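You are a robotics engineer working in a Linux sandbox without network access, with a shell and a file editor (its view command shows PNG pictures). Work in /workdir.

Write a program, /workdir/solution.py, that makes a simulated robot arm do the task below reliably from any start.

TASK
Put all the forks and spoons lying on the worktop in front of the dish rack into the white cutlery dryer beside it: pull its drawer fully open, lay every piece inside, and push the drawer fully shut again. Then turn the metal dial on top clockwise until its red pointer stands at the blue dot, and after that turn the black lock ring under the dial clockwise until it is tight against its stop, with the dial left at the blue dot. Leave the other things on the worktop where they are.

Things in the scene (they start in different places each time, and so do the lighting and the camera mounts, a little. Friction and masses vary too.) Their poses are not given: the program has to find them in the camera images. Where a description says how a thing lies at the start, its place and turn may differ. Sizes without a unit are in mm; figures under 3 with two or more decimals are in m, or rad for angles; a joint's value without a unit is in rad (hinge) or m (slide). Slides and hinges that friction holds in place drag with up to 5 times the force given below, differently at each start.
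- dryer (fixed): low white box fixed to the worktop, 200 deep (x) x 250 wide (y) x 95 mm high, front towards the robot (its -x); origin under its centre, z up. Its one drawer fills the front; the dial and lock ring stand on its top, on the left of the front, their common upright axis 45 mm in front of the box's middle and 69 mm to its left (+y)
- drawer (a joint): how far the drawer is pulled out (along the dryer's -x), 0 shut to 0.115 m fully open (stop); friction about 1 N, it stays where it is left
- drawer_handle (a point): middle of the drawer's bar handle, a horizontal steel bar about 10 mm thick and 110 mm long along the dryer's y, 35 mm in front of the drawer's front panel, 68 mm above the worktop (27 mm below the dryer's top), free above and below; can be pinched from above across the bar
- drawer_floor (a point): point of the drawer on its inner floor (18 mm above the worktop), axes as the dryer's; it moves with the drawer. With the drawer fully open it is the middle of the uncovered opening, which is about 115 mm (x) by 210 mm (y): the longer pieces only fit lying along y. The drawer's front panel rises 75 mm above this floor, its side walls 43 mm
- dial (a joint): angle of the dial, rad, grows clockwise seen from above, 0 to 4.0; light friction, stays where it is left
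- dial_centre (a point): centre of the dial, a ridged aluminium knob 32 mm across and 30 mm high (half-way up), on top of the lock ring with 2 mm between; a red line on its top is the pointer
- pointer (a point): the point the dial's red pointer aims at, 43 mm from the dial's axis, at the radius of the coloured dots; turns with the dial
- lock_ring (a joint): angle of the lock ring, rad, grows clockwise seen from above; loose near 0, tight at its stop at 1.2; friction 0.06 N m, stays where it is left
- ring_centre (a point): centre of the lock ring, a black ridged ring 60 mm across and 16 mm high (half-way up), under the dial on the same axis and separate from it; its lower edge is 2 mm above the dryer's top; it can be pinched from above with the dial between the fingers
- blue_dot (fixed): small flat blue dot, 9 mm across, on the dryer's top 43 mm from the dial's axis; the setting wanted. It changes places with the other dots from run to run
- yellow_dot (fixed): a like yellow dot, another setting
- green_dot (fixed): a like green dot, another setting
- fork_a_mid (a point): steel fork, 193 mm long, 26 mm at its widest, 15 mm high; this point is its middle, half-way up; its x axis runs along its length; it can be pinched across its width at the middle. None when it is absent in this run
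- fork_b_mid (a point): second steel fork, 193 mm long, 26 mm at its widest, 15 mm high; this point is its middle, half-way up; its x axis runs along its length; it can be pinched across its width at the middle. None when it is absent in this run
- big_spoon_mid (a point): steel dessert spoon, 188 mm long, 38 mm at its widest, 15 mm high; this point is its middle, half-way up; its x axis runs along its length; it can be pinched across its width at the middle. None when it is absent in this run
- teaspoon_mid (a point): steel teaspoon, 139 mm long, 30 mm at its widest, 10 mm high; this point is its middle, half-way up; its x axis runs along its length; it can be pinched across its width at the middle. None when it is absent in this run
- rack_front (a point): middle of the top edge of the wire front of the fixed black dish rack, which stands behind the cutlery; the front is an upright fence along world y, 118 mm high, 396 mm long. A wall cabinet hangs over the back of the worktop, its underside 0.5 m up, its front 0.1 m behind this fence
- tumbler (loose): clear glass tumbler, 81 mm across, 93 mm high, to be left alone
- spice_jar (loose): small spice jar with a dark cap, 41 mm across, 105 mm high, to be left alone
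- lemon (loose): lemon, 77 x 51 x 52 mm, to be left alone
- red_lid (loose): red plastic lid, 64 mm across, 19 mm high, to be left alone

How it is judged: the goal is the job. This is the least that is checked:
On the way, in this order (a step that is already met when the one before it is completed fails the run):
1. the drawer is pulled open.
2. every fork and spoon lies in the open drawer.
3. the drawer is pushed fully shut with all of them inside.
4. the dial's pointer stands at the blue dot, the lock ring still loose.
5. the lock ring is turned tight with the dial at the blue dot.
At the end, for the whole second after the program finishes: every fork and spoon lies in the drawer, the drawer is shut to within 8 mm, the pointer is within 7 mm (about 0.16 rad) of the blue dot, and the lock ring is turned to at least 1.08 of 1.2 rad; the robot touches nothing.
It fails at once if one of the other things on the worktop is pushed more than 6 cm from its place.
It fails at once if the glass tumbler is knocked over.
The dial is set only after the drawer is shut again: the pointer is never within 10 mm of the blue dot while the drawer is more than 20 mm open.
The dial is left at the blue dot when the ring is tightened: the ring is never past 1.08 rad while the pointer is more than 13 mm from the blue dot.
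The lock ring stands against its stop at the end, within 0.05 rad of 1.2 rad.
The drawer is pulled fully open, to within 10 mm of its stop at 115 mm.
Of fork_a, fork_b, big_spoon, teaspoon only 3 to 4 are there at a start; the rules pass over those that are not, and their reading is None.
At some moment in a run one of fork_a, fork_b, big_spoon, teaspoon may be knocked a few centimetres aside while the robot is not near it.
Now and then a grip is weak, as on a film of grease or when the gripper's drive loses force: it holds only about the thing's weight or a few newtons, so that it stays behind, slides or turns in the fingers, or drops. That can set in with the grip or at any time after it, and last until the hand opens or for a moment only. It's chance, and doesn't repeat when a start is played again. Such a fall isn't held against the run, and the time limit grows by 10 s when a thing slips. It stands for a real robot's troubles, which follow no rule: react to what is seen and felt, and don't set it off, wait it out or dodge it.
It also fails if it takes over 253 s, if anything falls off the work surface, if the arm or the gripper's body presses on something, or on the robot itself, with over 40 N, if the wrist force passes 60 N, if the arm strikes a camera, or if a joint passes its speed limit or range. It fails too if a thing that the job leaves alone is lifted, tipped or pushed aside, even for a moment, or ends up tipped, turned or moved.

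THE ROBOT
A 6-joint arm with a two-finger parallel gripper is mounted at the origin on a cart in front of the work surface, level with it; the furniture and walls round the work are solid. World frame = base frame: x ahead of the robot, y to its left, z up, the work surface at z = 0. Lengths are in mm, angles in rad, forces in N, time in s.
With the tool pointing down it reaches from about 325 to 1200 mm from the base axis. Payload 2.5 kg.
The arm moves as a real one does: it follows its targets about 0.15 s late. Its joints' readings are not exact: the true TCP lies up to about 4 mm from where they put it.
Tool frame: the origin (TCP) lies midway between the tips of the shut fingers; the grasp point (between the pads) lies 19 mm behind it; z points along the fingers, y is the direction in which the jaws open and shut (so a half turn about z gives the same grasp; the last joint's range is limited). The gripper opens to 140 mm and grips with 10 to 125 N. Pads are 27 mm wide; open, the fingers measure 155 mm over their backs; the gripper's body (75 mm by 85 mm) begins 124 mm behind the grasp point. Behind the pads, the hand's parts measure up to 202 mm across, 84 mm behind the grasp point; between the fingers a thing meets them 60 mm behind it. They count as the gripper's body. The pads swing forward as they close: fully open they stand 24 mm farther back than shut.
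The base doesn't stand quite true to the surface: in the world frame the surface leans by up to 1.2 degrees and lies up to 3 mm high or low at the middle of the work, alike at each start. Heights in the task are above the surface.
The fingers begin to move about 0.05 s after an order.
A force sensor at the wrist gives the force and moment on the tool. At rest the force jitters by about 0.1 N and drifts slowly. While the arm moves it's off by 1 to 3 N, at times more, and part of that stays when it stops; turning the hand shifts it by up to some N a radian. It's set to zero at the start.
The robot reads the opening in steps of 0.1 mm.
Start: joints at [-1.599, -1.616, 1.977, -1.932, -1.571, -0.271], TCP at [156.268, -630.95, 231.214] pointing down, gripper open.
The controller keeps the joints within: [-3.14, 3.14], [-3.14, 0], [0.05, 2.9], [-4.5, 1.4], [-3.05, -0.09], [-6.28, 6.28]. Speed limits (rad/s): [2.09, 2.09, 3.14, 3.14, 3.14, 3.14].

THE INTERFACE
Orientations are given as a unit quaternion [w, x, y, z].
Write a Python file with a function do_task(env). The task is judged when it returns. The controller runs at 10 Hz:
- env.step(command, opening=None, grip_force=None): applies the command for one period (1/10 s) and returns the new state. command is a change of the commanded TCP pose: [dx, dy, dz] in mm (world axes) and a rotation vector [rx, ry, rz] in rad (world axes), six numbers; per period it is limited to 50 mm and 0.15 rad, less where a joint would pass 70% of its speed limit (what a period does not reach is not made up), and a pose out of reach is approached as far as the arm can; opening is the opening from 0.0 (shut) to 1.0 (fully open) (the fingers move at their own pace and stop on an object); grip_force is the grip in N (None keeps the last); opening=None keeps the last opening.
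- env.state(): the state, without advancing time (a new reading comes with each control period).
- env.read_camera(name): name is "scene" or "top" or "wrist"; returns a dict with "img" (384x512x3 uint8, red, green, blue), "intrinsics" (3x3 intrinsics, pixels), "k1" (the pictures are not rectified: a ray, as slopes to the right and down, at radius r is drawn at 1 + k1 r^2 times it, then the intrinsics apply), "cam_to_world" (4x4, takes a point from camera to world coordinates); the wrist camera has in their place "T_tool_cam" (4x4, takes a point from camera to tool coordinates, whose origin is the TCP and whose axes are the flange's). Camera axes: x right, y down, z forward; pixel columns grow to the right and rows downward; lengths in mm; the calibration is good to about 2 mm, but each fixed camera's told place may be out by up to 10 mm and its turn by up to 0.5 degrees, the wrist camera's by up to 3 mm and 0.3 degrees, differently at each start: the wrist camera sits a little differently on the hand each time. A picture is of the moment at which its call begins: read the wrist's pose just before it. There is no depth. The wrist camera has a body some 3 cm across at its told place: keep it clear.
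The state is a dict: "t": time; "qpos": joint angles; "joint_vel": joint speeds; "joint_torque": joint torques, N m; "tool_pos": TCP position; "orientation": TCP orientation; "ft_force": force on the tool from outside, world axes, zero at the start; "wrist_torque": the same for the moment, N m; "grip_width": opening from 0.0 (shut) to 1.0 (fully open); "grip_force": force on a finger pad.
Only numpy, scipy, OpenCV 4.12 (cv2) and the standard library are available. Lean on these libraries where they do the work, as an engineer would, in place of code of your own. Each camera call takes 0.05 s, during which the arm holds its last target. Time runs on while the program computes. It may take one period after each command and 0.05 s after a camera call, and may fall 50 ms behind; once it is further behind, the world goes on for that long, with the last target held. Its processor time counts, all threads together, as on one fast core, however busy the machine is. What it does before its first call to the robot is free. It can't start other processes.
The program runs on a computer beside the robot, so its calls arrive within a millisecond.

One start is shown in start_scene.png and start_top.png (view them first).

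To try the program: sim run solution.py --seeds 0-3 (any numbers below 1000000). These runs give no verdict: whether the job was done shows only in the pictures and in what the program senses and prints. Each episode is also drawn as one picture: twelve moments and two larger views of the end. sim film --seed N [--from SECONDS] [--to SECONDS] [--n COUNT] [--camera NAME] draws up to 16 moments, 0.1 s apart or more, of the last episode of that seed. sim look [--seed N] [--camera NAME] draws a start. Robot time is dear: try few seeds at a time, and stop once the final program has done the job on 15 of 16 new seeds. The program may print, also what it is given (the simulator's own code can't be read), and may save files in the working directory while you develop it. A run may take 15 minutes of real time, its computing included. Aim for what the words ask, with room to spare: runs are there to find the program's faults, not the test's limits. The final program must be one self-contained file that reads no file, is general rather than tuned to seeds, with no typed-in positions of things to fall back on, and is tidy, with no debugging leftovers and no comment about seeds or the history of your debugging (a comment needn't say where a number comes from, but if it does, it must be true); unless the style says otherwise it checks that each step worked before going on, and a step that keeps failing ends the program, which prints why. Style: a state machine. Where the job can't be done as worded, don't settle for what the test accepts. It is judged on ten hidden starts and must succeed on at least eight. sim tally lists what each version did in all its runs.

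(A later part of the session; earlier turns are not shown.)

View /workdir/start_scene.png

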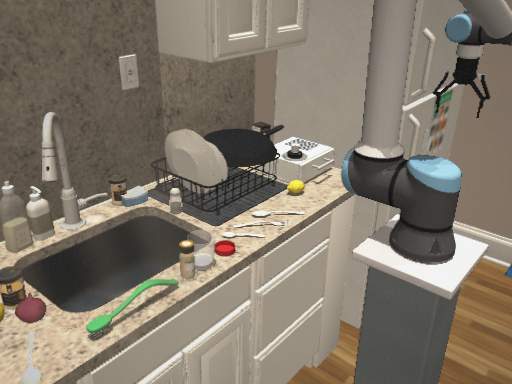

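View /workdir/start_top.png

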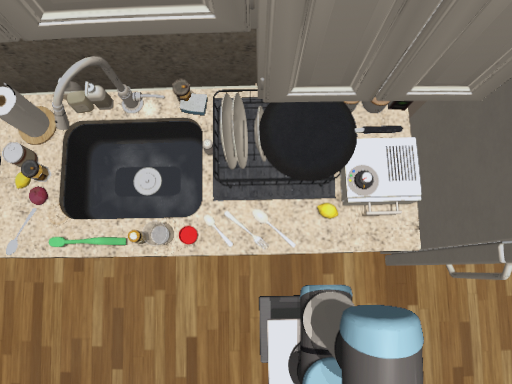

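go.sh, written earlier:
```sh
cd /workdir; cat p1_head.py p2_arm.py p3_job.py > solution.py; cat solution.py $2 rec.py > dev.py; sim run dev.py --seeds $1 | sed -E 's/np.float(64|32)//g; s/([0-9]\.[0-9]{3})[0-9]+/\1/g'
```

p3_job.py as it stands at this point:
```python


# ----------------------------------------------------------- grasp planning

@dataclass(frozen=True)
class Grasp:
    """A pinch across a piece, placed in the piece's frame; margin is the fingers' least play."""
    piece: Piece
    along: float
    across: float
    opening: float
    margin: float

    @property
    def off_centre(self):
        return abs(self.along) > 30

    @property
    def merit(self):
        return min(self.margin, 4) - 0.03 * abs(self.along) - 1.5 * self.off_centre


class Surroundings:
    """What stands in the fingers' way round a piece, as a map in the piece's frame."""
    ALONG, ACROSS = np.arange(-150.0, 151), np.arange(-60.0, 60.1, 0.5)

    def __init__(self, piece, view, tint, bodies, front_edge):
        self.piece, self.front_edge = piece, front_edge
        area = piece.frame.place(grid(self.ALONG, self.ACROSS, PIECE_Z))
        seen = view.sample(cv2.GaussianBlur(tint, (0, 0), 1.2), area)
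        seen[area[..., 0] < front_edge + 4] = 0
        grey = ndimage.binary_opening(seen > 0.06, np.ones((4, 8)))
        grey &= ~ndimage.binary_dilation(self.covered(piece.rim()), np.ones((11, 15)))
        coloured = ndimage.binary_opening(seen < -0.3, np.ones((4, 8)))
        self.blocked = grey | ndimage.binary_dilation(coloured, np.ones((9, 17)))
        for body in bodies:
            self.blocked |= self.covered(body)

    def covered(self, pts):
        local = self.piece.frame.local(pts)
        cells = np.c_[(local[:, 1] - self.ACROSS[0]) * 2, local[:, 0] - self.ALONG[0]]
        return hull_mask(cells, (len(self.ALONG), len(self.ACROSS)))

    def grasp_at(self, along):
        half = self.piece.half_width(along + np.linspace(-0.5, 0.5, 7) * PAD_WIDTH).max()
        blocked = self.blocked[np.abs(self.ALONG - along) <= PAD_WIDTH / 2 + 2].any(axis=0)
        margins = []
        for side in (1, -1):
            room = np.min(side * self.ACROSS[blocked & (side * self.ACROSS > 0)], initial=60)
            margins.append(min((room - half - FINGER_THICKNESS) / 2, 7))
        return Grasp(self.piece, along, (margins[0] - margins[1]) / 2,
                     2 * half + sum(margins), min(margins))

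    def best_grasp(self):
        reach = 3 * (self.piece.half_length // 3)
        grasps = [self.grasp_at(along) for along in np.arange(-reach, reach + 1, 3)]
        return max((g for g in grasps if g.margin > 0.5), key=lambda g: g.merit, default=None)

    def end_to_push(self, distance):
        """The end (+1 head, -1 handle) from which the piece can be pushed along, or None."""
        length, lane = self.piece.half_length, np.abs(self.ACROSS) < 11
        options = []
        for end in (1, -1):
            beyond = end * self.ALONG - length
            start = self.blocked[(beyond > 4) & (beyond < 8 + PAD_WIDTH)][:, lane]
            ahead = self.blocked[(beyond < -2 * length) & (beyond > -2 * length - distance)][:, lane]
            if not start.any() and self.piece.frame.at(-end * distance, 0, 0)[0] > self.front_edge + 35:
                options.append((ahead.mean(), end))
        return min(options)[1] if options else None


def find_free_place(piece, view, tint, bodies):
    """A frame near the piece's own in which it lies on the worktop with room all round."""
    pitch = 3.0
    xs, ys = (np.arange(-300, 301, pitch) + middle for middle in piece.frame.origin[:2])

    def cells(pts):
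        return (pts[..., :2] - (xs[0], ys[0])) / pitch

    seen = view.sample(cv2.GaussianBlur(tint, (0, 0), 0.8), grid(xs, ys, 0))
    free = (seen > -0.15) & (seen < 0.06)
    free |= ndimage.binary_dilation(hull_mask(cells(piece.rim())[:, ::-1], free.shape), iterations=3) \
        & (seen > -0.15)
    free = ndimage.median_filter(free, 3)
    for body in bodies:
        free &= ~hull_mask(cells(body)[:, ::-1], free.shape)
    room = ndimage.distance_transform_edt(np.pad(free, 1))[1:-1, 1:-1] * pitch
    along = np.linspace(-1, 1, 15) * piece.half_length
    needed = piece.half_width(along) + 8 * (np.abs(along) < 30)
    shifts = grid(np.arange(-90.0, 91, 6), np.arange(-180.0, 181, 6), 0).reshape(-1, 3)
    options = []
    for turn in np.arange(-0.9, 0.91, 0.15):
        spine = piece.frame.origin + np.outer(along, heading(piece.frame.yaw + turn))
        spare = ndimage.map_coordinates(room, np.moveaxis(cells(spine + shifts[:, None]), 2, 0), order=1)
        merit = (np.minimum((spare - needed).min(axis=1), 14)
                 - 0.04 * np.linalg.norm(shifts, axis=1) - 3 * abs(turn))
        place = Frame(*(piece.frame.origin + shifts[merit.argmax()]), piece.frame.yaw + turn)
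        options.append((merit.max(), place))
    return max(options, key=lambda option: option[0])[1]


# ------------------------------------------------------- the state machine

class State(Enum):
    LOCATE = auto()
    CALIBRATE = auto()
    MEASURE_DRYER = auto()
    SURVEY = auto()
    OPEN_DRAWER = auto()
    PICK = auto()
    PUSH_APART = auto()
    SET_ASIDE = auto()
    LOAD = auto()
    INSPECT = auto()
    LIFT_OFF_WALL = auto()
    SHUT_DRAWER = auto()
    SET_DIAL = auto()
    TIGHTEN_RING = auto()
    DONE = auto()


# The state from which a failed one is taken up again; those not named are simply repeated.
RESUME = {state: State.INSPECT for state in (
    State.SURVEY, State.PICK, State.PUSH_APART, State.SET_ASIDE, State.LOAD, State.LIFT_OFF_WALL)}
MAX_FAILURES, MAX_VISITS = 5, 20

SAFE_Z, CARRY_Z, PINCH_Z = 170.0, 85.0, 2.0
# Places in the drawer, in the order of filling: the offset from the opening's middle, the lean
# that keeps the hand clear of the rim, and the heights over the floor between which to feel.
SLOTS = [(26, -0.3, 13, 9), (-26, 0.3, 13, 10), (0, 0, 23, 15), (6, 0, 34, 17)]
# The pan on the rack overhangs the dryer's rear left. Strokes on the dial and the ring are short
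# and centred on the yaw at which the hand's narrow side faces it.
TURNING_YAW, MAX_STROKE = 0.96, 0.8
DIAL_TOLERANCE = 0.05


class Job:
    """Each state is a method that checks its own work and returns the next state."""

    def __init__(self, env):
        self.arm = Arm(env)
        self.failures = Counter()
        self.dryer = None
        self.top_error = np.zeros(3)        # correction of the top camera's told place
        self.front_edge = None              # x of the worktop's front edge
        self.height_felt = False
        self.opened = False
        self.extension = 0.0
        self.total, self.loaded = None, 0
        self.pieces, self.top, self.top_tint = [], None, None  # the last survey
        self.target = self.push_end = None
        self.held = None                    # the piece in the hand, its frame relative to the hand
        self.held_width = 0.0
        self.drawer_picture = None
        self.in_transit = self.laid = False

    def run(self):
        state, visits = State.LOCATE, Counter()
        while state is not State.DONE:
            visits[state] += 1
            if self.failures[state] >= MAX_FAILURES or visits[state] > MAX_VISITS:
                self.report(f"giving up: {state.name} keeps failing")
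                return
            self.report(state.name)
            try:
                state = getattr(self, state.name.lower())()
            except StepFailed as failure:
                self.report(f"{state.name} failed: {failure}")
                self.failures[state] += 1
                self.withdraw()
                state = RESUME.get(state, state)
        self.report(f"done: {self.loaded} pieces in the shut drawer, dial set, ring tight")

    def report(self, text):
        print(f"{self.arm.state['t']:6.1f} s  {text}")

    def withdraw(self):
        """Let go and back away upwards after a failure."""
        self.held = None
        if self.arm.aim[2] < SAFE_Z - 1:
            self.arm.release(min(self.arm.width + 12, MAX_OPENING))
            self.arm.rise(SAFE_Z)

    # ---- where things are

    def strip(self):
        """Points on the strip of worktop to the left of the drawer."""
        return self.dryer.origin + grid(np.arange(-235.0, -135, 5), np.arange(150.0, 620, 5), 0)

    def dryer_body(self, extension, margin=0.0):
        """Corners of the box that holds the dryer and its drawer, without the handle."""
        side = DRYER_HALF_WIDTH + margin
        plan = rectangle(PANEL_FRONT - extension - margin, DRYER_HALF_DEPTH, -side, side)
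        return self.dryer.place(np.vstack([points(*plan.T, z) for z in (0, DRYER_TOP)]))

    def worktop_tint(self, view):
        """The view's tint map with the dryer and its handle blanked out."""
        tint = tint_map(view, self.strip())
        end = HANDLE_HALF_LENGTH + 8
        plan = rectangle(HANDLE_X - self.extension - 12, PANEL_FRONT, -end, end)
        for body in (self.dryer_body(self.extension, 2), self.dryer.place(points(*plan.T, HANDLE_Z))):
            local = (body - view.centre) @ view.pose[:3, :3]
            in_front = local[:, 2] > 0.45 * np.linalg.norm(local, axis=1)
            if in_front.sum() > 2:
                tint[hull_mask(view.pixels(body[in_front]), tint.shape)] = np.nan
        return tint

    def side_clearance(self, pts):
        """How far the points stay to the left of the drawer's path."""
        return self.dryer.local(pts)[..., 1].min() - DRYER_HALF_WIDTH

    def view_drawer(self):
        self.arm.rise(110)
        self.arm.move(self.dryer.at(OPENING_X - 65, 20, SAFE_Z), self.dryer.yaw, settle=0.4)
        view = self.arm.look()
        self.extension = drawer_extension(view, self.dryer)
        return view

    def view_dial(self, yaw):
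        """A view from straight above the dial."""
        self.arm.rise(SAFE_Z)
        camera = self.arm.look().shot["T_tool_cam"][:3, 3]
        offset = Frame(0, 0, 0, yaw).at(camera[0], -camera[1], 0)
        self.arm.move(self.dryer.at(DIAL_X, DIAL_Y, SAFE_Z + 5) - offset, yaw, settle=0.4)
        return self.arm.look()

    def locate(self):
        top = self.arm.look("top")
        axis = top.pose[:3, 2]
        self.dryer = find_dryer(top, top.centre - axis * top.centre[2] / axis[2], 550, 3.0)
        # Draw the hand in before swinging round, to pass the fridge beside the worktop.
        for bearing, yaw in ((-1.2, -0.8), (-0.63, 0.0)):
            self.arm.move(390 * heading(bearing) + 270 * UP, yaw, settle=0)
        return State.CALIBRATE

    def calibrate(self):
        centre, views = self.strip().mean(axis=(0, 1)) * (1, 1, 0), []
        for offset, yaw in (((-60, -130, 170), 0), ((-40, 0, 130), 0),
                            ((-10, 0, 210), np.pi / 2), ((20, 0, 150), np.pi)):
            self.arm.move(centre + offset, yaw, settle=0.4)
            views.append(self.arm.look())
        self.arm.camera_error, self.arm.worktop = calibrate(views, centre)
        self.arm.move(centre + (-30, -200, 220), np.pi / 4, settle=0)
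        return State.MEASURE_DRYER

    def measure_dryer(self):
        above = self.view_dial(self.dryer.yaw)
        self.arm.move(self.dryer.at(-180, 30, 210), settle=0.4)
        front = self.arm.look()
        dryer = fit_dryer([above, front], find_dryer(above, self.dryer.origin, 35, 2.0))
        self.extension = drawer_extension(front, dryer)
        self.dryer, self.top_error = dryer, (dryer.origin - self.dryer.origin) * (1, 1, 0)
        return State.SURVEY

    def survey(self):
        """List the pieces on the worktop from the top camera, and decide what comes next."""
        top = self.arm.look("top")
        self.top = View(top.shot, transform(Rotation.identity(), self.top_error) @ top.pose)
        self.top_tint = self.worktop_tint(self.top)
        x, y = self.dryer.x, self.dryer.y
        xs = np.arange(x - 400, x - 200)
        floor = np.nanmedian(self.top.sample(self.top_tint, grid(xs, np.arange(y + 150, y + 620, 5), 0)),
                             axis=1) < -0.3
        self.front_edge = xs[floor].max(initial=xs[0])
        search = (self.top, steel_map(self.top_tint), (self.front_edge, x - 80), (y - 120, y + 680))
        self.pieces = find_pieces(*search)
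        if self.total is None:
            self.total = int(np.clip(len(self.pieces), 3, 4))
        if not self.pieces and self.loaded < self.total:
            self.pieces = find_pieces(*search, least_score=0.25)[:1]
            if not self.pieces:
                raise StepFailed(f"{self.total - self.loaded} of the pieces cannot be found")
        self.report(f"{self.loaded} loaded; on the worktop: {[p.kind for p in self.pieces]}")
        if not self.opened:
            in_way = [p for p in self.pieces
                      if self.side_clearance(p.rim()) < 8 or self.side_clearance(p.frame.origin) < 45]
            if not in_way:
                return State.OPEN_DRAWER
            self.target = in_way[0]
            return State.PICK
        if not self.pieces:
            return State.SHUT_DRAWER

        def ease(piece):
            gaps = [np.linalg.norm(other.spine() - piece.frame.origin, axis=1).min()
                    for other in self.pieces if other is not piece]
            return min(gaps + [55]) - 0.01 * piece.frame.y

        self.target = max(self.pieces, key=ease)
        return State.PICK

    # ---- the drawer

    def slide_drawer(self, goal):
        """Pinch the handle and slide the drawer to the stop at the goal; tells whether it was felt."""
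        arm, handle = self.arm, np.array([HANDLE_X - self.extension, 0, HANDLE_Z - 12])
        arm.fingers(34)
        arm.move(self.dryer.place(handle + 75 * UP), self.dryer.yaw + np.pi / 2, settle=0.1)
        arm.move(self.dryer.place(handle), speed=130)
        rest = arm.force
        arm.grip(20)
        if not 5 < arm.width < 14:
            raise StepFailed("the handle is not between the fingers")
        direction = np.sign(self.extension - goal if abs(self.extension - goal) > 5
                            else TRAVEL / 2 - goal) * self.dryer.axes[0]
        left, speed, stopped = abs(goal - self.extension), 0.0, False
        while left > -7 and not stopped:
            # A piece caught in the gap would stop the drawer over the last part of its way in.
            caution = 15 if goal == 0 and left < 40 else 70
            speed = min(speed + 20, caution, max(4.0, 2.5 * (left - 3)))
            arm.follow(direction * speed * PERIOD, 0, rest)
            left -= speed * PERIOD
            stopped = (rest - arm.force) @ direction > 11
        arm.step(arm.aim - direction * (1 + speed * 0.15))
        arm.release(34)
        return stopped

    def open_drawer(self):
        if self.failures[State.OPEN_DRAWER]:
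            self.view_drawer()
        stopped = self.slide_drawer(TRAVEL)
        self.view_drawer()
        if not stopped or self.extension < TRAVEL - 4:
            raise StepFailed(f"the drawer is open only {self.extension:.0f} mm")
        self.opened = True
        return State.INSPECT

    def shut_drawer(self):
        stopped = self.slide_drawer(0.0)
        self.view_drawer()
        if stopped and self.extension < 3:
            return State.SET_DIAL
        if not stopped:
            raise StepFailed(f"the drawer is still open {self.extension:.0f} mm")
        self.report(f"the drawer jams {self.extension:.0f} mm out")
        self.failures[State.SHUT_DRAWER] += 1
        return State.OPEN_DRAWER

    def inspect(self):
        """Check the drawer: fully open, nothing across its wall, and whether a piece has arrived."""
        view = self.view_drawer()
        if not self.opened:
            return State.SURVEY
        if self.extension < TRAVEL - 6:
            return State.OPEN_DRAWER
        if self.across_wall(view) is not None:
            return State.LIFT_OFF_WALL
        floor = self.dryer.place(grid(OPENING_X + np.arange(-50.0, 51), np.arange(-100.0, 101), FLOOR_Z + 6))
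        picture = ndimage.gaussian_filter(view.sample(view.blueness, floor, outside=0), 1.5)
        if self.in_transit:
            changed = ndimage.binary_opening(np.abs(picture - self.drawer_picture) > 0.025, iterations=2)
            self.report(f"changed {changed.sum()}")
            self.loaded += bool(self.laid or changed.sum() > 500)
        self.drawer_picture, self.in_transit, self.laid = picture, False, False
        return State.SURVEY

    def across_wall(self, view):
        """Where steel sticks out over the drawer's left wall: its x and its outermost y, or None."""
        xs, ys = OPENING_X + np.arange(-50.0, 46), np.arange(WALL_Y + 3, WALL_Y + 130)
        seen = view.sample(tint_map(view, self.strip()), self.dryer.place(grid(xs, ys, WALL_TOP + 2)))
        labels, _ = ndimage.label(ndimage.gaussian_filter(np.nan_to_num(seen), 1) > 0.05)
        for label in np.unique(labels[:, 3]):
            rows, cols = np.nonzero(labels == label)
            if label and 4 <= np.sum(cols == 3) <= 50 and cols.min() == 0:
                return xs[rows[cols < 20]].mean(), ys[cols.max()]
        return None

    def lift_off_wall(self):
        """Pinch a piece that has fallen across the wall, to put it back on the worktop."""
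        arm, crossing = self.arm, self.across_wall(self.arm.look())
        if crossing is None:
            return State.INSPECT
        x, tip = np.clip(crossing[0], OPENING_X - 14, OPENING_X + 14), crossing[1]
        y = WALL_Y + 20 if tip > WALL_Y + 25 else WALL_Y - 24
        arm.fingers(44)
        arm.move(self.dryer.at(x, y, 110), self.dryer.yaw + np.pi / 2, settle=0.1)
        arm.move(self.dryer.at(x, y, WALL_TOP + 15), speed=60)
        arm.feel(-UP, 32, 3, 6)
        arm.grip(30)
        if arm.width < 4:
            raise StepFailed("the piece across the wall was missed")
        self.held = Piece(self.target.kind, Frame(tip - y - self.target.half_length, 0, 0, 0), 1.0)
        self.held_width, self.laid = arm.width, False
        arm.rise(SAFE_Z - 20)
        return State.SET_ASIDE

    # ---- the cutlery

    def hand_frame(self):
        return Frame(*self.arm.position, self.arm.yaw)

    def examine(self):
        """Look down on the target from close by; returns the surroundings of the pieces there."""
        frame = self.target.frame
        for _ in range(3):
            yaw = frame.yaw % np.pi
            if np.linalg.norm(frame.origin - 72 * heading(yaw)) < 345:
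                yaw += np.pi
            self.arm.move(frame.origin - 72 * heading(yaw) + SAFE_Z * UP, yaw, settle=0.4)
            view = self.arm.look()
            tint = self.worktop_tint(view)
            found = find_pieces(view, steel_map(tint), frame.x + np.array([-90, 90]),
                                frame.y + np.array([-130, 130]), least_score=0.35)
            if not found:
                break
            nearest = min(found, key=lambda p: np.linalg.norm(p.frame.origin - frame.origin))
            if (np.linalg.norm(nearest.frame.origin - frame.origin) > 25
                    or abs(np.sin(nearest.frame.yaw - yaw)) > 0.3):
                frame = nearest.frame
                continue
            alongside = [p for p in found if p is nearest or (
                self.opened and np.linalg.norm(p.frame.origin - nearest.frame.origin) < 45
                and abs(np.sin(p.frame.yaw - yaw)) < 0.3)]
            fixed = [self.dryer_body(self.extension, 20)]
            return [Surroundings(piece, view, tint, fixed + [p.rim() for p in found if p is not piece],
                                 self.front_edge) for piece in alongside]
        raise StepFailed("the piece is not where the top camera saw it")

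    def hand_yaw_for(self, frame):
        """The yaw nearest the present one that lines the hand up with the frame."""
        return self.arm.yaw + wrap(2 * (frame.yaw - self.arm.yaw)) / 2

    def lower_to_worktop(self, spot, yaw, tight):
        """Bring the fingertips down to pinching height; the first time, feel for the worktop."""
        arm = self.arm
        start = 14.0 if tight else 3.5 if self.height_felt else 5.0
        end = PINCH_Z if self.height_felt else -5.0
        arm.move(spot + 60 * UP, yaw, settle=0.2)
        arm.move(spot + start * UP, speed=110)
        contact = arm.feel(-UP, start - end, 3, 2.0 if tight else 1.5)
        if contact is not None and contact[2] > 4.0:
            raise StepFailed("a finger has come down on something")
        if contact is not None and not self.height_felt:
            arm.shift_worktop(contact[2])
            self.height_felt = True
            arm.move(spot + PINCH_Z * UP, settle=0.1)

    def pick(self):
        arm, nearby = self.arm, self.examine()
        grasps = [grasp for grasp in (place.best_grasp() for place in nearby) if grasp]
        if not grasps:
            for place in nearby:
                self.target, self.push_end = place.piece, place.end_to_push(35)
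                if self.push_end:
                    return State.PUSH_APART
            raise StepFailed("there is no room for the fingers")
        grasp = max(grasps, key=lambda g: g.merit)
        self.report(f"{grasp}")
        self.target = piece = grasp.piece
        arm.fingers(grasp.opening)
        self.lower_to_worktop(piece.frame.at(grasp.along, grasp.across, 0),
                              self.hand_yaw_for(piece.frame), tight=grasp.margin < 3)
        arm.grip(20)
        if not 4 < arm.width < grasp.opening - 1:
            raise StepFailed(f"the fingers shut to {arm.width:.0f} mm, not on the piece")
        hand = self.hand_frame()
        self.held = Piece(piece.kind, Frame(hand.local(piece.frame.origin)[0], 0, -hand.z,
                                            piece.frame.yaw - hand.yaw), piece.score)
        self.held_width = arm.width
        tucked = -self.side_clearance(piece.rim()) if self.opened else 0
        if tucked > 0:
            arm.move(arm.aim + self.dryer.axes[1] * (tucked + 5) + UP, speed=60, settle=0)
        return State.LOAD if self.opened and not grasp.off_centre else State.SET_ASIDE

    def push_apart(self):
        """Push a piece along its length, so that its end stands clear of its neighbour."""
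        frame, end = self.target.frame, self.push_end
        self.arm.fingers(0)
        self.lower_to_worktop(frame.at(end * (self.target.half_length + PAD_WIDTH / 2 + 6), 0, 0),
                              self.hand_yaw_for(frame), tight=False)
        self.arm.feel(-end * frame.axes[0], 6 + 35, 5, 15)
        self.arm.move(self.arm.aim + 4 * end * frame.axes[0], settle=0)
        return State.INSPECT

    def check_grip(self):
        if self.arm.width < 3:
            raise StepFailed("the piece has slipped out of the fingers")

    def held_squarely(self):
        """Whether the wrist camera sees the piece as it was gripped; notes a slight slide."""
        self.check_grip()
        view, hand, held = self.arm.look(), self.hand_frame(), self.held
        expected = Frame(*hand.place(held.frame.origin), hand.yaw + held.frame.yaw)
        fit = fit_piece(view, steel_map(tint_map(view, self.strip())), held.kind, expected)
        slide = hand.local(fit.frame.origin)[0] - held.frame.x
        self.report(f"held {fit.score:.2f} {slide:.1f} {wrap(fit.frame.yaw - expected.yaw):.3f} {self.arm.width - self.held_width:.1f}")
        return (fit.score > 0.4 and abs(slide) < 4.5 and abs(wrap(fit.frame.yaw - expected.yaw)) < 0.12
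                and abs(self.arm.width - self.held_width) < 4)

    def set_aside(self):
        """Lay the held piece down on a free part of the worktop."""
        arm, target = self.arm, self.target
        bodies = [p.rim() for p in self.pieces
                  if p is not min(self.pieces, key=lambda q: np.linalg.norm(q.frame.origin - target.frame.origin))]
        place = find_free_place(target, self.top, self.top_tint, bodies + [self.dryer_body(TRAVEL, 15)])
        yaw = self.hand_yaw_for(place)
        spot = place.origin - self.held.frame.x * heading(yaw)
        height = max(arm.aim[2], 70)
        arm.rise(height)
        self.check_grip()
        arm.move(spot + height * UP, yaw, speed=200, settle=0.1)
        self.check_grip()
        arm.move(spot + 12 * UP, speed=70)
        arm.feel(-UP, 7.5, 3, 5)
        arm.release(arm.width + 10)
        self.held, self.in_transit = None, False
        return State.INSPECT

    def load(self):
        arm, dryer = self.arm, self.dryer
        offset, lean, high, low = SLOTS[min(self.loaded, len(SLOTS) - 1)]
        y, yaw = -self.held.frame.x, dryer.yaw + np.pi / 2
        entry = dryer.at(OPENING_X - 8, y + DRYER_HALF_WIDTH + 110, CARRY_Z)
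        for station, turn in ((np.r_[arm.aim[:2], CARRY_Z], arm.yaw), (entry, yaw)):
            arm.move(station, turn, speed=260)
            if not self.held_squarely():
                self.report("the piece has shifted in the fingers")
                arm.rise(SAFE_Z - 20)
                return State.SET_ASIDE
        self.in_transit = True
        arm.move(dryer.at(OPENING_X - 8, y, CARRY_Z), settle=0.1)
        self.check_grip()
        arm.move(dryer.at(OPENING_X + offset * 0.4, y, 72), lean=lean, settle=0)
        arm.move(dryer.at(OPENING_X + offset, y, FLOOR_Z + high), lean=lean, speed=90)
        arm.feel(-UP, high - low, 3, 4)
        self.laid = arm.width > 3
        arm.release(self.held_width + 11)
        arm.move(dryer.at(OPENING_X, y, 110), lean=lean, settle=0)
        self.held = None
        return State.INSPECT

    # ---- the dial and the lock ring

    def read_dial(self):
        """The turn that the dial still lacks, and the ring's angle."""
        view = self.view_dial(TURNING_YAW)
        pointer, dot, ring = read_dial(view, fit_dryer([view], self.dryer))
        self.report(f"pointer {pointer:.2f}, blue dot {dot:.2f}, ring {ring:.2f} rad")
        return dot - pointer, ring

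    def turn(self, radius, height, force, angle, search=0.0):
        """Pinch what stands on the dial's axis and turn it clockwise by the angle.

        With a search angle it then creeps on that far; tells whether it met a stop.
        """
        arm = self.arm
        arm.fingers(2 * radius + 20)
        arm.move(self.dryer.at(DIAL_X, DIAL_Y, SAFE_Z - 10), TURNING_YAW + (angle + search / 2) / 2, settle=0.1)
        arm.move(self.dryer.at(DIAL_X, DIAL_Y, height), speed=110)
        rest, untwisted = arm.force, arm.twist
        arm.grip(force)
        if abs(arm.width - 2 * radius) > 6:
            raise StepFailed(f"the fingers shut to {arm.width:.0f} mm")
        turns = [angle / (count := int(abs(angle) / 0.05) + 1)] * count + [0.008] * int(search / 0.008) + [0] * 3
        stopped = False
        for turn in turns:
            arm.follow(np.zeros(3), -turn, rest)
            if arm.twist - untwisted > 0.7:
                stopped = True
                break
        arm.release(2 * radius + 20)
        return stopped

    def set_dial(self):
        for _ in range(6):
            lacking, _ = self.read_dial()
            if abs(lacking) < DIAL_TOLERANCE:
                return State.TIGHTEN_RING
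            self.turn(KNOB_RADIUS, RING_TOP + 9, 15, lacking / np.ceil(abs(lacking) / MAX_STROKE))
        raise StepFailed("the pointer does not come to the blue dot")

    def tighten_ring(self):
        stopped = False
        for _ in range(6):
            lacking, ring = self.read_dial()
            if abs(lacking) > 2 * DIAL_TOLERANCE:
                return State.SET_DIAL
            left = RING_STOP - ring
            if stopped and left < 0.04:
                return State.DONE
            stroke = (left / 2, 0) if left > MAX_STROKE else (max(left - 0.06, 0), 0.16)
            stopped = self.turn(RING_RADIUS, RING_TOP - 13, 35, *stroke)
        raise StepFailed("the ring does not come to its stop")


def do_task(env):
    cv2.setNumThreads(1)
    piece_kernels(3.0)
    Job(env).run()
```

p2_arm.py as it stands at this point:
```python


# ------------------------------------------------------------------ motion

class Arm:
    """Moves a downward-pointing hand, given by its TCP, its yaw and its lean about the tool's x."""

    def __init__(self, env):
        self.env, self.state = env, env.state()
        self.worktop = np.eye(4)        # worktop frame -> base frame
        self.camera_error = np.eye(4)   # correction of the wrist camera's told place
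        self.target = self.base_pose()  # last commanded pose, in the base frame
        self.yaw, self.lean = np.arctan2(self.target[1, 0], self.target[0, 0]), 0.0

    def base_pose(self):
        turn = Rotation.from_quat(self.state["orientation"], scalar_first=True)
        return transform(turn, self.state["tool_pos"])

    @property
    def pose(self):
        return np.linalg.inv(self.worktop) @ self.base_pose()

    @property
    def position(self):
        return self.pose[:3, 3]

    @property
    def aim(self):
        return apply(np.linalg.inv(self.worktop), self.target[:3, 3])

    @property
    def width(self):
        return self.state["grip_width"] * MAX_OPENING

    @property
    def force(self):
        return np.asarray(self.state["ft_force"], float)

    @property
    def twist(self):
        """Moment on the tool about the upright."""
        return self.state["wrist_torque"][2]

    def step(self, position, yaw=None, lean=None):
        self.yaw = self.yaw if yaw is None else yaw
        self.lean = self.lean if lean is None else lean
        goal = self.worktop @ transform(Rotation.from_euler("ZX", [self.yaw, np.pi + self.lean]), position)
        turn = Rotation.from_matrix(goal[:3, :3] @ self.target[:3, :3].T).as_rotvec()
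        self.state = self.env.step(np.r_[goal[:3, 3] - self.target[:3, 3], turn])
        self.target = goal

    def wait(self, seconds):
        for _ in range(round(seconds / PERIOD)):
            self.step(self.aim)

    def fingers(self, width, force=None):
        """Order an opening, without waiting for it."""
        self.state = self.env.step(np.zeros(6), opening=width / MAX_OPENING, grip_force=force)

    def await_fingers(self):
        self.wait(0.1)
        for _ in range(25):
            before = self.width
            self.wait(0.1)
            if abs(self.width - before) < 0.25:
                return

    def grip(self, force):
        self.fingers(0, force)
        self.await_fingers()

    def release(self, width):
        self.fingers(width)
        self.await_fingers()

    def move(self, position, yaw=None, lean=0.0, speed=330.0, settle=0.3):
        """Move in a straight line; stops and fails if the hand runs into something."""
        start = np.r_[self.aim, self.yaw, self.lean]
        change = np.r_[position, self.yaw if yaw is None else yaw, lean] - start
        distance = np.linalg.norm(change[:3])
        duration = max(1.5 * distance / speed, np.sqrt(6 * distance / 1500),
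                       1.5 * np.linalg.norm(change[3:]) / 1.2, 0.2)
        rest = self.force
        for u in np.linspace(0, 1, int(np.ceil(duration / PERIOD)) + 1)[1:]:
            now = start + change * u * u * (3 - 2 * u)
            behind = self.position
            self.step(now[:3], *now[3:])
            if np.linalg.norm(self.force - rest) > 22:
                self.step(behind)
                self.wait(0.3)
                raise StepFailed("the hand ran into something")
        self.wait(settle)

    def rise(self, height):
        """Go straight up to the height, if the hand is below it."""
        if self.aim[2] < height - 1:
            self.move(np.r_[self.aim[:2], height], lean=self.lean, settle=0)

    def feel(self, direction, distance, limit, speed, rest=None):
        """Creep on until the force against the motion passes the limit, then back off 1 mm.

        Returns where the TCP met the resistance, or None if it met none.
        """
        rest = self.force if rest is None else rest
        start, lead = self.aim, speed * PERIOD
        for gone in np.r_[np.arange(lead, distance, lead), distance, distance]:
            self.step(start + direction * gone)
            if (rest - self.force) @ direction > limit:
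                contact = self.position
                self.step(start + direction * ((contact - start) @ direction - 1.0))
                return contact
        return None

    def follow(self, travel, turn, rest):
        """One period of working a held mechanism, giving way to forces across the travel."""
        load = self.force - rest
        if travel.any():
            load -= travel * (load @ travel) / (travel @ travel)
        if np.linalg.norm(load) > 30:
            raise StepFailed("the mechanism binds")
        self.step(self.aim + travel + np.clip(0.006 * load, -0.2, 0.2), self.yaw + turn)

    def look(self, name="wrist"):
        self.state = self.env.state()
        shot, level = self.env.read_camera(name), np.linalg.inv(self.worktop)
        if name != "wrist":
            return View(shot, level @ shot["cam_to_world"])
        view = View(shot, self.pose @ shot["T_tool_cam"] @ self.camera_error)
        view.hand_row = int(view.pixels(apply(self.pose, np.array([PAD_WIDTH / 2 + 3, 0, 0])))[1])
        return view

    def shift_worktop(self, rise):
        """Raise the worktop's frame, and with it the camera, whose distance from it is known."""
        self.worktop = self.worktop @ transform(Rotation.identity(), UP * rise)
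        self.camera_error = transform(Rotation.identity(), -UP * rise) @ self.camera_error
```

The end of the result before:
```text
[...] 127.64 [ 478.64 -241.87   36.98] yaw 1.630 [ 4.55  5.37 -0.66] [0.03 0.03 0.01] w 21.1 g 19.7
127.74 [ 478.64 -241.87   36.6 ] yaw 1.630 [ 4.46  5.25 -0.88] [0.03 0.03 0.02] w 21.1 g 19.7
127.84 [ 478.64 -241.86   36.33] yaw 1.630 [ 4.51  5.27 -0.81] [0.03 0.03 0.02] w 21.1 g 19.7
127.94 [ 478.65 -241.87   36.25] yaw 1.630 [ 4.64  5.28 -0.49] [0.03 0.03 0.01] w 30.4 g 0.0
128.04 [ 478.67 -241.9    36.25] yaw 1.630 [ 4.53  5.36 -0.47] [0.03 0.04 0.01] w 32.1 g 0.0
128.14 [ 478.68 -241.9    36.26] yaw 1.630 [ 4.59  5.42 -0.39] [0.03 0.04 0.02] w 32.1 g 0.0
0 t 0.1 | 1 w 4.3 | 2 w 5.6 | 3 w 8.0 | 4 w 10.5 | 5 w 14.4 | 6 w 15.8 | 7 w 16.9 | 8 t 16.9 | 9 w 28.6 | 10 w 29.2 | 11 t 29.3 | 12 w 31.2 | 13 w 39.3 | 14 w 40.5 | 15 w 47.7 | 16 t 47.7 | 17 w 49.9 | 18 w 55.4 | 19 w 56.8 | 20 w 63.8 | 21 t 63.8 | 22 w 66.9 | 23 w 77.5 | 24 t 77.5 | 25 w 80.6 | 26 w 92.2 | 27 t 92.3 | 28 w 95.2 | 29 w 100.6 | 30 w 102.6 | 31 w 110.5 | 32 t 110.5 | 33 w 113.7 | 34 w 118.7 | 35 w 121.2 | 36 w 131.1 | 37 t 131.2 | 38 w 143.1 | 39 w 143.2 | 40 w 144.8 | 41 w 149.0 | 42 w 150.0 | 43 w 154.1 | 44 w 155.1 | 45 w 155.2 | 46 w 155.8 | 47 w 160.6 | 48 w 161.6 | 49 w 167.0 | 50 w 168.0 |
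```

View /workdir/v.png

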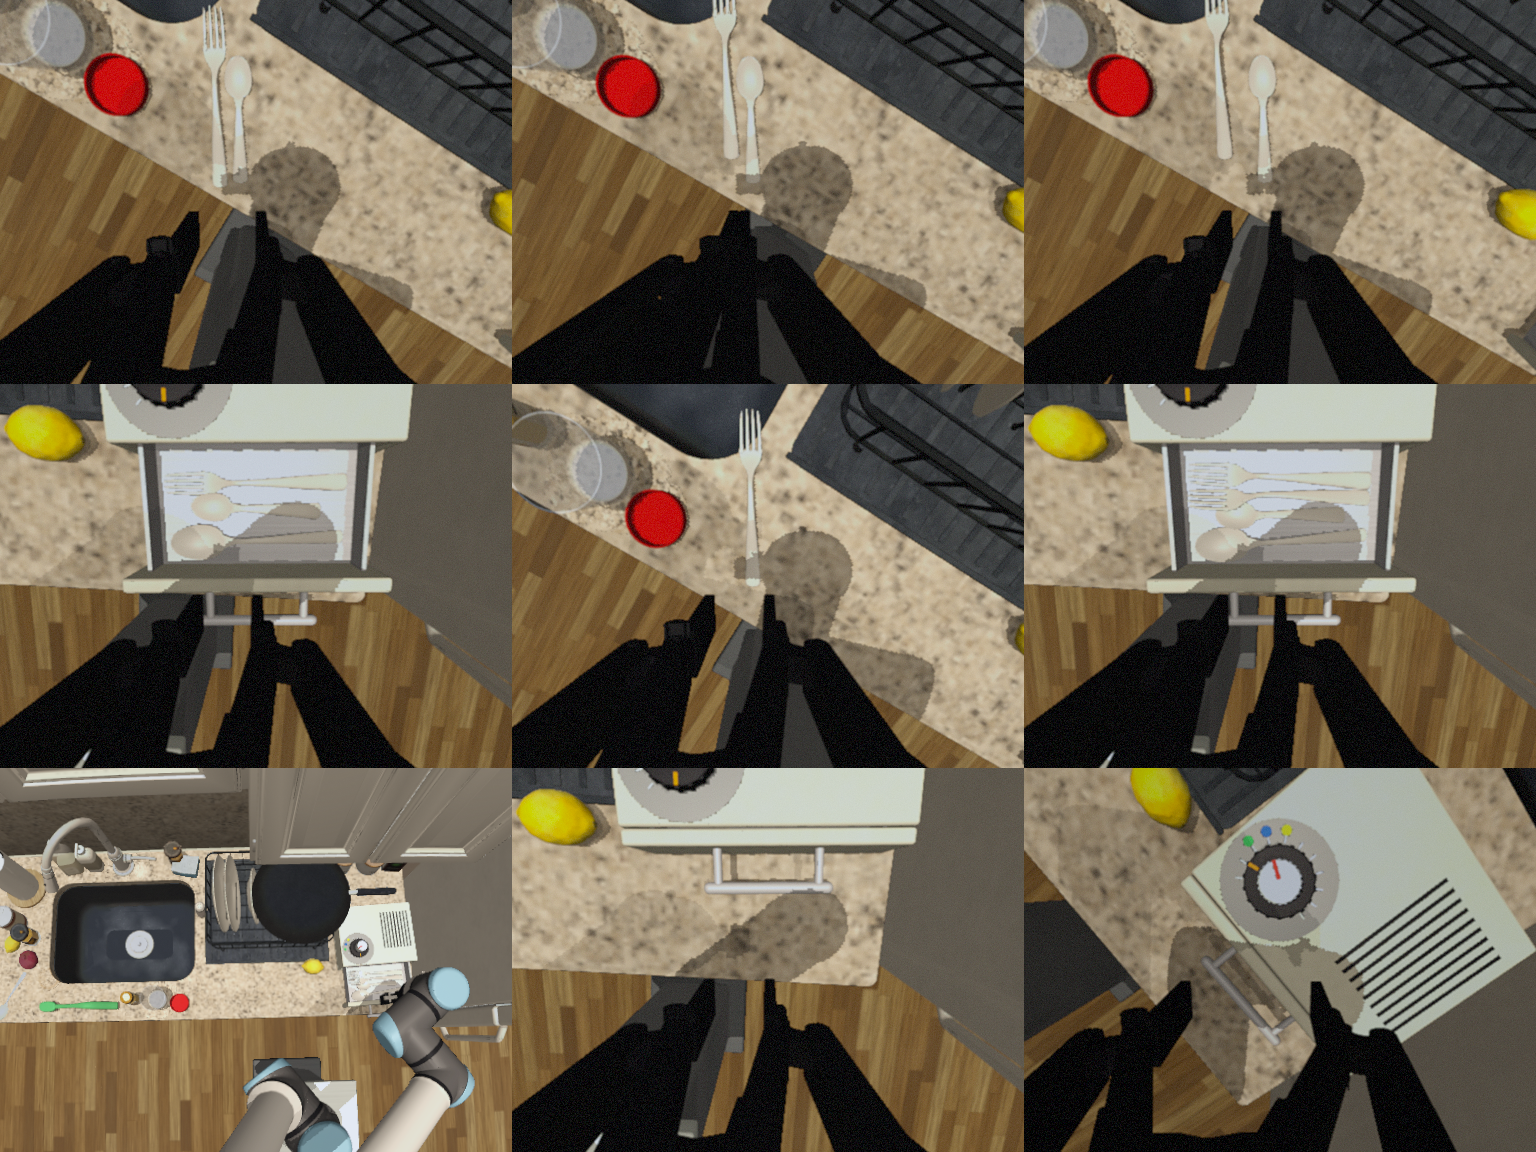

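```bash
cd /workdir; python3 - <<'E'
s=open('p3_job.py').read()
s=s.replace('''        self.arm.rise(110)
        self.arm.move(self.dryer.at(OPENING_X - 65''','''        self.arm.rise(110)
        self.arm.fingers(34)
        self.arm.move(self.dryer.at(OPENING_X - 65''')
s=s.replace("72 * heading(yaw)","63 * heading(yaw)")
s=s.replace('''        camera = self.arm.look().shot["T_tool_cam"][:3, 3]
''','''        camera = self.arm.camera_place
''')
open('p3_job.py','w').write(s)
s=open('p2_arm.py').read()
s=s.replace('''        self.camera_error = np.eye(4) ''','''        self.camera_place = env.read_camera("wrist")["T_tool_cam"][:3, 3]
        self.camera_error = np.eye(4) ''')
open('p2_arm.py','w').write(s)
E
bash go.sh 11,14,17,20 | grep -vE ' s  (SURVEY|INSPECT|PICK|LOAD|LOCATE|CALIBRATE|MEASURE_DRYER)$' | sed 's/Grasp(piece=Piece(kind=//'
```

```text
seed 11: ran (140.62 s, 17.37 s of it while the program computed)
  peaks (forces smoothed over 0.04 s; joint_speed as a share of its limit): {'wrist_N': 20.15, 'joint_speed': 0.49}
  printed:
      18.1 s  0 loaded; on the worktop: ['spoon', 'fork', 'teaspoon', 'teaspoon']
      21.8 s  'teaspoon', frame=Frame(x=(436.695), y=(-79.597), z=(0.0), yaw=(5.242)), score=(0.939)), along=(0.0), across=0.0, opening=(40.310), margin=7)
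      28.3 s  SET_ASIDE
      37.1 s  0 loaded; on the worktop: ['spoon', 'fork', 'teaspoon', 'teaspoon']
      42.7 s  'teaspoon', frame=Frame(x=(488.112), y=(5.295), z=(0.0), yaw=(4.810)), score=(0.972)), along=(-15.0), across=(-1.069), opening=(36.415), margin=(4.861))
      47.5 s  SET_ASIDE
      55.8 s  0 loaded; on the worktop: ['spoon', 'fork', 'teaspoon']
      55.8 s  OPEN_DRAWER
      68.2 s  0 loaded; on the worktop: ['spoon', 'fork', 'teaspoon', 'teaspoon']
      70.5 s  'spoon', frame=Frame(x=(458.425), y=(144.323), z=(0.0), yaw=(0.608)), score=(0.964)), along=np.int64(0), across=0.0, opening=(44.609), margin=7)
      76.1 s  held 0.97 3.6 -0.012 -0.6
      77.6 s  held 0.95 3.6 -0.010 -0.6
      85.0 s  changed 3096
      85.1 s  1 loaded; on the worktop: ['fork', 'teaspoon', 'teaspoon']
      88.3 s  'fork', frame=Frame(x=(471.379), y=(328.199), z=(0.0), yaw=(0.642)), score=(0.833)), along=(0.0), across=0.0, opening=(36.795), margin=7)
      93.9 s  held 0.78 -1.2 -0.011 0.0
      96.1 s  held 0.72 -1.2 -0.013 0.0
     103.4 s  changed 1850
     103.4 s  2 loaded; on the worktop: ['teaspoon', 'teaspoon']
     106.6 s  PICK failed: there is no room for the fingers
     110.5 s  2 loaded; on the worktop: ['teaspoon', 'teaspoon']
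     113.6 s  PICK failed: there is no room for the fingers
     118.0 s  2 loaded; on the worktop: ['teaspoon', 'teaspoon']
     121.2 s  PICK failed: there is no room for the fingers
     125.5 s  2 loaded; on the worktop: ['teaspoon', 'teaspoon']
     128.4 s  PICK failed: there is no room for the fingers
     132.3 s  2 loaded; on the worktop: ['teaspoon', 'teaspoon']
     135.5 s  PICK failed: there is no room for the fingers
     139.0 s  2 loaded; on the worktop: ['teaspoon', 'teaspoon']
     139.0 s  giving up: PICK keeps failing
    KEY 31585 43
seed 14: ran (157.77 s, 8.12 s of it while the program computed)
  peaks (forces smoothed over 0.04 s; joint_speed as a share of its limit): {'wrist_N': 19.74, 'joint_speed': 0.51}
  printed:
      17.4 s  0 loaded; on the worktop: ['spoon', 'fork', 'fork', 'teaspoon']
      17.4 s  OPEN_DRAWER
      29.8 s  0 loaded; on the worktop: ['spoon', 'fork', 'fork', 'teaspoon']
      31.7 s  'fork', frame=Frame(x=(474.499), y=(47.822), z=(0.0), yaw=(0.954)), score=(0.847)), along=(0.0), across=0.0, opening=(36.795), margin=7)
      39.3 s  held 0.76 -1.0 -0.014 0.0
      40.5 s  held 0.79 -1.4 -0.012 0.0
      47.8 s  changed 2684
      47.9 s  1 loaded; on the worktop: ['spoon', 'fork', 'teaspoon', 'spoon']
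      51.0 s  'fork', frame=Frame(x=(474.883), y=(321.841), z=(0.0), yaw=(0.565)), score=(0.832)), along=(0.0), across=0.0, opening=(36.795), margin=7)
      56.5 s  held 0.77 0.0 -0.013 0.0
      58.9 s  held 0.77 -0.7 -0.013 0.0
      65.9 s  changed 2664
      66.0 s  2 loaded; on the worktop: ['spoon', 'teaspoon', 'spoon']
      68.7 s  'spoon', frame=Frame(x=(465.939), y=(230.130), z=(0.0), yaw=(0.566)), score=(0.956)), along=np.int64(-93), across=(1.728), opening=(26.370), margin=(3.543))
      74.0 s  SET_ASIDE
      81.8 s  2 loaded; on the worktop: ['spoon', 'teaspoon']
      84.4 s  'teaspoon', frame=Frame(x=(434.909), y=(173.029), z=(0.0), yaw=(3.794)), score=(0.975)), along=(0.0), across=0.0, opening=(40.310), margin=7)
      90.0 s  held 0.97 2.3 -0.006 0.0
      91.7 s  held 0.91 2.3 -0.009 0.0
      99.6 s  changed 2281
      99.7 s  3 loaded; on the worktop: ['spoon']
     102.5 s  'spoon', frame=Frame(x=(442.658), y=(265.524), z=(0.0), yaw=(0.851)), score=(0.946)), along=np.int64(0), across=0.0, opening=(44.609), margin=7)
     107.5 s  held 0.98 -0.3 -0.002 0.0
     109.5 s  held 0.95 -0.2 -0.007 0.0
     119.6 s  changed 5626
     119.6 s  4 loaded; on the worktop: []
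     119.6 s  SHUT_DRAWER
     131.6 s  SET_DIAL
     133.2 s  pointer 0.91, blue dot 1.99, ring 0.16 rad
     138.4 s  pointer 1.45, blue dot 1.99, ring 0.16 rad
     143.7 s  pointer 1.98, blue dot 1.99, ring 0.16 rad
     143.7 s  TIGHTEN_RING
     144.3 s  pointer 1.98, blue dot 1.98, ring 0.16 rad
     150.0 s  pointer 1.98, blue dot 1.99, ring 0.67 rad
     156.3 s  pointer 1.98, blue dot 1.99, ring 1.20 rad
     156.3 s  done: 4 pieces in the shut drawer, dial set, ring tight
    KEY 31627 41
seed 17: ran (163.29 s, 7.49 s of it while the program computed)
  peaks (forces smoothed over 0.04 s; joint_speed as a share of its limit): {'wrist_N': 21.01, 'joint_speed': 0.42}
  printed:
      17.9 s  0 loaded; on the worktop: ['spoon', 'fork', 'fork']
      17.9 s  OPEN_DRAWER
      30.8 s  0 loaded; on the worktop: ['spoon', 'fork', 'fork']
      34.3 s  'fork', frame=Frame(x=(428.291), y=(43.331), z=(0.0), yaw=(1.791)), score=(0.824)), along=(0.0), across=0.0, opening=(36.795), margin=7)
      43.8 s  held 0.80 -1.3 -0.007 0.0
      44.7 s  held 0.05 -9.7 0.028 0.0
      44.7 s  the piece has shifted in the fingers
      45.4 s  SET_ASIDE
      54.9 s  0 loaded; on the worktop: ['spoon', 'fork', 'fork']
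      58.2 s  'fork', frame=Frame(x=(371.867), y=(50.250), z=(0.0), yaw=(1.924)), score=(0.764)), along=(0.0), across=0.0, opening=(36.795), margin=7)
      63.3 s  held -0.07 -11.2 0.016 0.0
      63.3 s  the piece has shifted in the fingers
      64.0 s  SET_ASIDE
      73.3 s  0 loaded; on the worktop: ['spoon', 'fork', 'fork']
      76.4 s  'fork', frame=Frame(x=(413.933), y=(42.830), z=(0.0), yaw=(1.782)), score=(0.869)), along=(0.0), across=0.0, opening=(36.795), margin=7)
      81.6 s  held 0.81 -1.2 -0.010 0.0
      82.6 s  held 0.76 0.1 -0.010 0.0
      89.9 s  changed 2199
      89.9 s  1 loaded; on the worktop: ['spoon', 'fork']
      92.5 s  'spoon', frame=Frame(x=(463.377), y=(234.028), z=(0.0), yaw=(0.714)), score=(0.945)), along=np.int64(0), across=0.0, opening=(44.609), margin=7)
      97.4 s  held 0.96 -0.9 -0.003 0.0
      99.2 s  held 0.97 -0.9 -0.003 0.0
     106.3 s  changed 2843
     106.3 s  2 loaded; on the worktop: ['fork']
     109.2 s  'fork', frame=Frame(x=(465.560), y=(314.863), z=(0.0), yaw=(0.623)), score=(0.870)), along=(0.0), across=0.0, opening=(36.795), margin=7)
     114.1 s  held 0.70 2.8 -0.019 0.0
     116.4 s  held 0.77 -1.0 -0.011 0.0
     124.3 s  changed 3163
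     124.4 s  3 loaded; on the worktop: []
     124.4 s  SHUT_DRAWER
     136.3 s  SET_DIAL
     138.0 s  pointer 1.04, blue dot 2.39, ring 0.10 rad
     143.6 s  pointer 1.71, blue dot 2.39, ring 0.10 rad
     149.1 s  pointer 2.40, blue dot 2.39, ring 0.09 rad
     149.1 s  TIGHTEN_RING
     149.8 s  pointer 2.40, blue dot 2.39, ring 0.10 rad
     155.5 s  pointer 2.40, blue dot 2.39, ring 0.64 rad
     161.9 s  pointer 2.40, blue dot 2.39, ring 1.20 rad
     161.9 s  done: 3 pieces in the shut drawer, dial set, ring tight
    KEY 33553 42
seed 20: stopped at 253.01 s: out of time (253.01 s, 11.08 s of it while the program computed)
  peaks (forces smoothed over 0.04 s; joint_speed as a share of its limit): {'wrist_N': 19.4, 'joint_speed': 0.4}
  printed:
      17.8 s  0 loaded; on the worktop: ['spoon', 'fork', 'fork', 'teaspoon']
      17.8 s  OPEN_DRAWER
      30.4 s  0 loaded; on the worktop: ['spoon', 'fork', 'fork', 'teaspoon']
      32.7 s  'fork', frame=Frame(x=(463.101), y=(9.528), z=(0.0), yaw=(4.358)), score=(0.915)), along=(0.0), across=0.0, opening=(36.795), margin=7)
      40.6 s  held 0.95 -0.0 -0.011 0.0
      41.5 s  held 0.90 -0.0 -0.010 0.0
      48.7 s  LIFT_OFF_WALL
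      58.1 s  LIFT_OFF_WALL failed: the piece across the wall was missed
      61.7 s  changed 2544
      61.8 s  1 loaded; on the worktop: ['spoon', 'fork', 'teaspoon']
      64.8 s  'spoon', frame=Frame(x=(451.698), y=(323.867), z=(0.0), yaw=(0.965)), score=(0.977)), along=np.int64(0), across=0.0, opening=(44.609), margin=7)
      70.1 s  held 0.95 -0.8 -0.005 0.0
      72.5 s  held 0.92 -1.0 -0.004 0.0
      79.5 s  changed 3353
      79.6 s  2 loaded; on the worktop: ['fork', 'teaspoon']
      82.3 s  'fork', frame=Frame(x=(465.888), y=(232.342), z=(0.0), yaw=(0.866)), score=(0.765)), along=(30.0), across=(1.678), opening=(35.071), margin=(3.642))
      88.0 s  held 0.05 -7.3 0.002 0.0
      88.0 s  the piece has shifted in the fingers
      88.6 s  SET_ASIDE
      97.8 s  LIFT_OFF_WALL
      98.7 s  2 loaded; on the worktop: ['fork', 'teaspoon']
     101.7 s  'fork', frame=Frame(x=(448.679), y=(249.442), z=(0.0), yaw=(0.889)), score=(0.863)), along=(0.0), across=0.0, opening=(36.795), margin=7)
     106.8 s  held 0.69 0.5 -0.017 0.0
     108.6 s  held 0.07 -8.3 0.014 0.0
     108.6 s  the piece has shifted in the fingers
     109.3 s  SET_ASIDE
     120.0 s  2 loaded; on the worktop: ['fork', 'teaspoon']
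     122.6 s  'fork', frame=Frame(x=(448.936), y=(249.594), z=(0.0), yaw=(0.895)), score=(0.863)), along=(0.0), across=0.0, opening=(36.795), margin=7)
     128.0 s  held 0.68 0.4 -0.016 0.0
     129.9 s  held 0.07 -6.2 0.062 0.0
     129.9 s  the piece has shifted in the fingers
     130.5 s  SET_ASIDE
     141.2 s  LIFT_OFF_WALL
     142.1 s  2 loaded; on the worktop: ['fork', 'teaspoon']
     144.7 s  'fork', frame=Frame(x=(449.031), y=(249.504), z=(0.0), yaw=(0.900)), score=(0.867)), along=(0.0), across=0.0, opening=(36.795), margin=7)
     149.9 s  held 0.66 0.6 -0.013 0.0
     151.8 s  held 0.10 -3.7 0.075 0.0
     151.8 s  the piece has shifted in the fingers
     152.4 s  SET_ASIDE
     163.1 s  LIFT_OFF_WALL
     172.5 s  LIFT_OFF_WALL failed: the piece across the wall was missed
     176.2 s  2 loaded; on the worktop: ['fork', 'teaspoon']
     178.9 s  'fork', frame=Frame(x=(449.058), y=(249.330), z=(0.0), yaw=(0.907)), score=(0.869)), along=(0.0), across=0.0, opening=(36.795), margin=7)
     184.3 s  held 0.70 0.4 -0.014 0.0
     186.1 s  held 0.08 -9.4 0.010 0.0
     186.1 s  the piece has shifted in the fingers
     186.8 s  SET_ASIDE
     197.5 s  2 loaded; on the worktop: ['fork', 'teaspoon']
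     200.1 s  'fork', frame=Frame(x=(449.267), y=(249.475), z=(0.0), yaw=(0.914)), score=(0.865)), along=(0.0), across=0.0, opening=(36.795), margin=7)
     205.4 s  held 0.71 0.4 -0.015 0.0
     207.2 s  held 0.06 -6.3 0.059 0.0
     207.2 s  the piece has shifted in the fingers
     207.9 s  SET_ASIDE
     218.6 s  LIFT_OFF_WALL
     228.0 s  LIFT_OFF_WALL failed: the piece across the wall was missed
     231.6 s  LIFT_OFF_WALL
     232.4 s  2 loaded; on the worktop: ['fork', 'teaspoon']
     235.2 s  'fork', frame=Frame(x=(449.548), y=(249.695), z=(0.0), yaw=(0.921)), score=(0.861)), along=(0.0), across=0.0, opening=(36.795), margin=7)
     240.1 s  held 0.73 -0.2 -0.012 0.0
     242.0 s  held 0.08 -9.0 0.015 0.0
     242.0 s  the piece has shifted in the fingers
     242.6 s  SET_ASIDE
    KEY 34685 65
seed 11 drawn, picture: /workdir/pics/film_19_11.png
seed 14 drawn, picture: /workdir/pics/film_19_14.png
seed 17 drawn, picture: /workdir/pics/film_19_17.png
seed 20 drawn, picture: /workdir/pics/film_19_20.png
4 run
```

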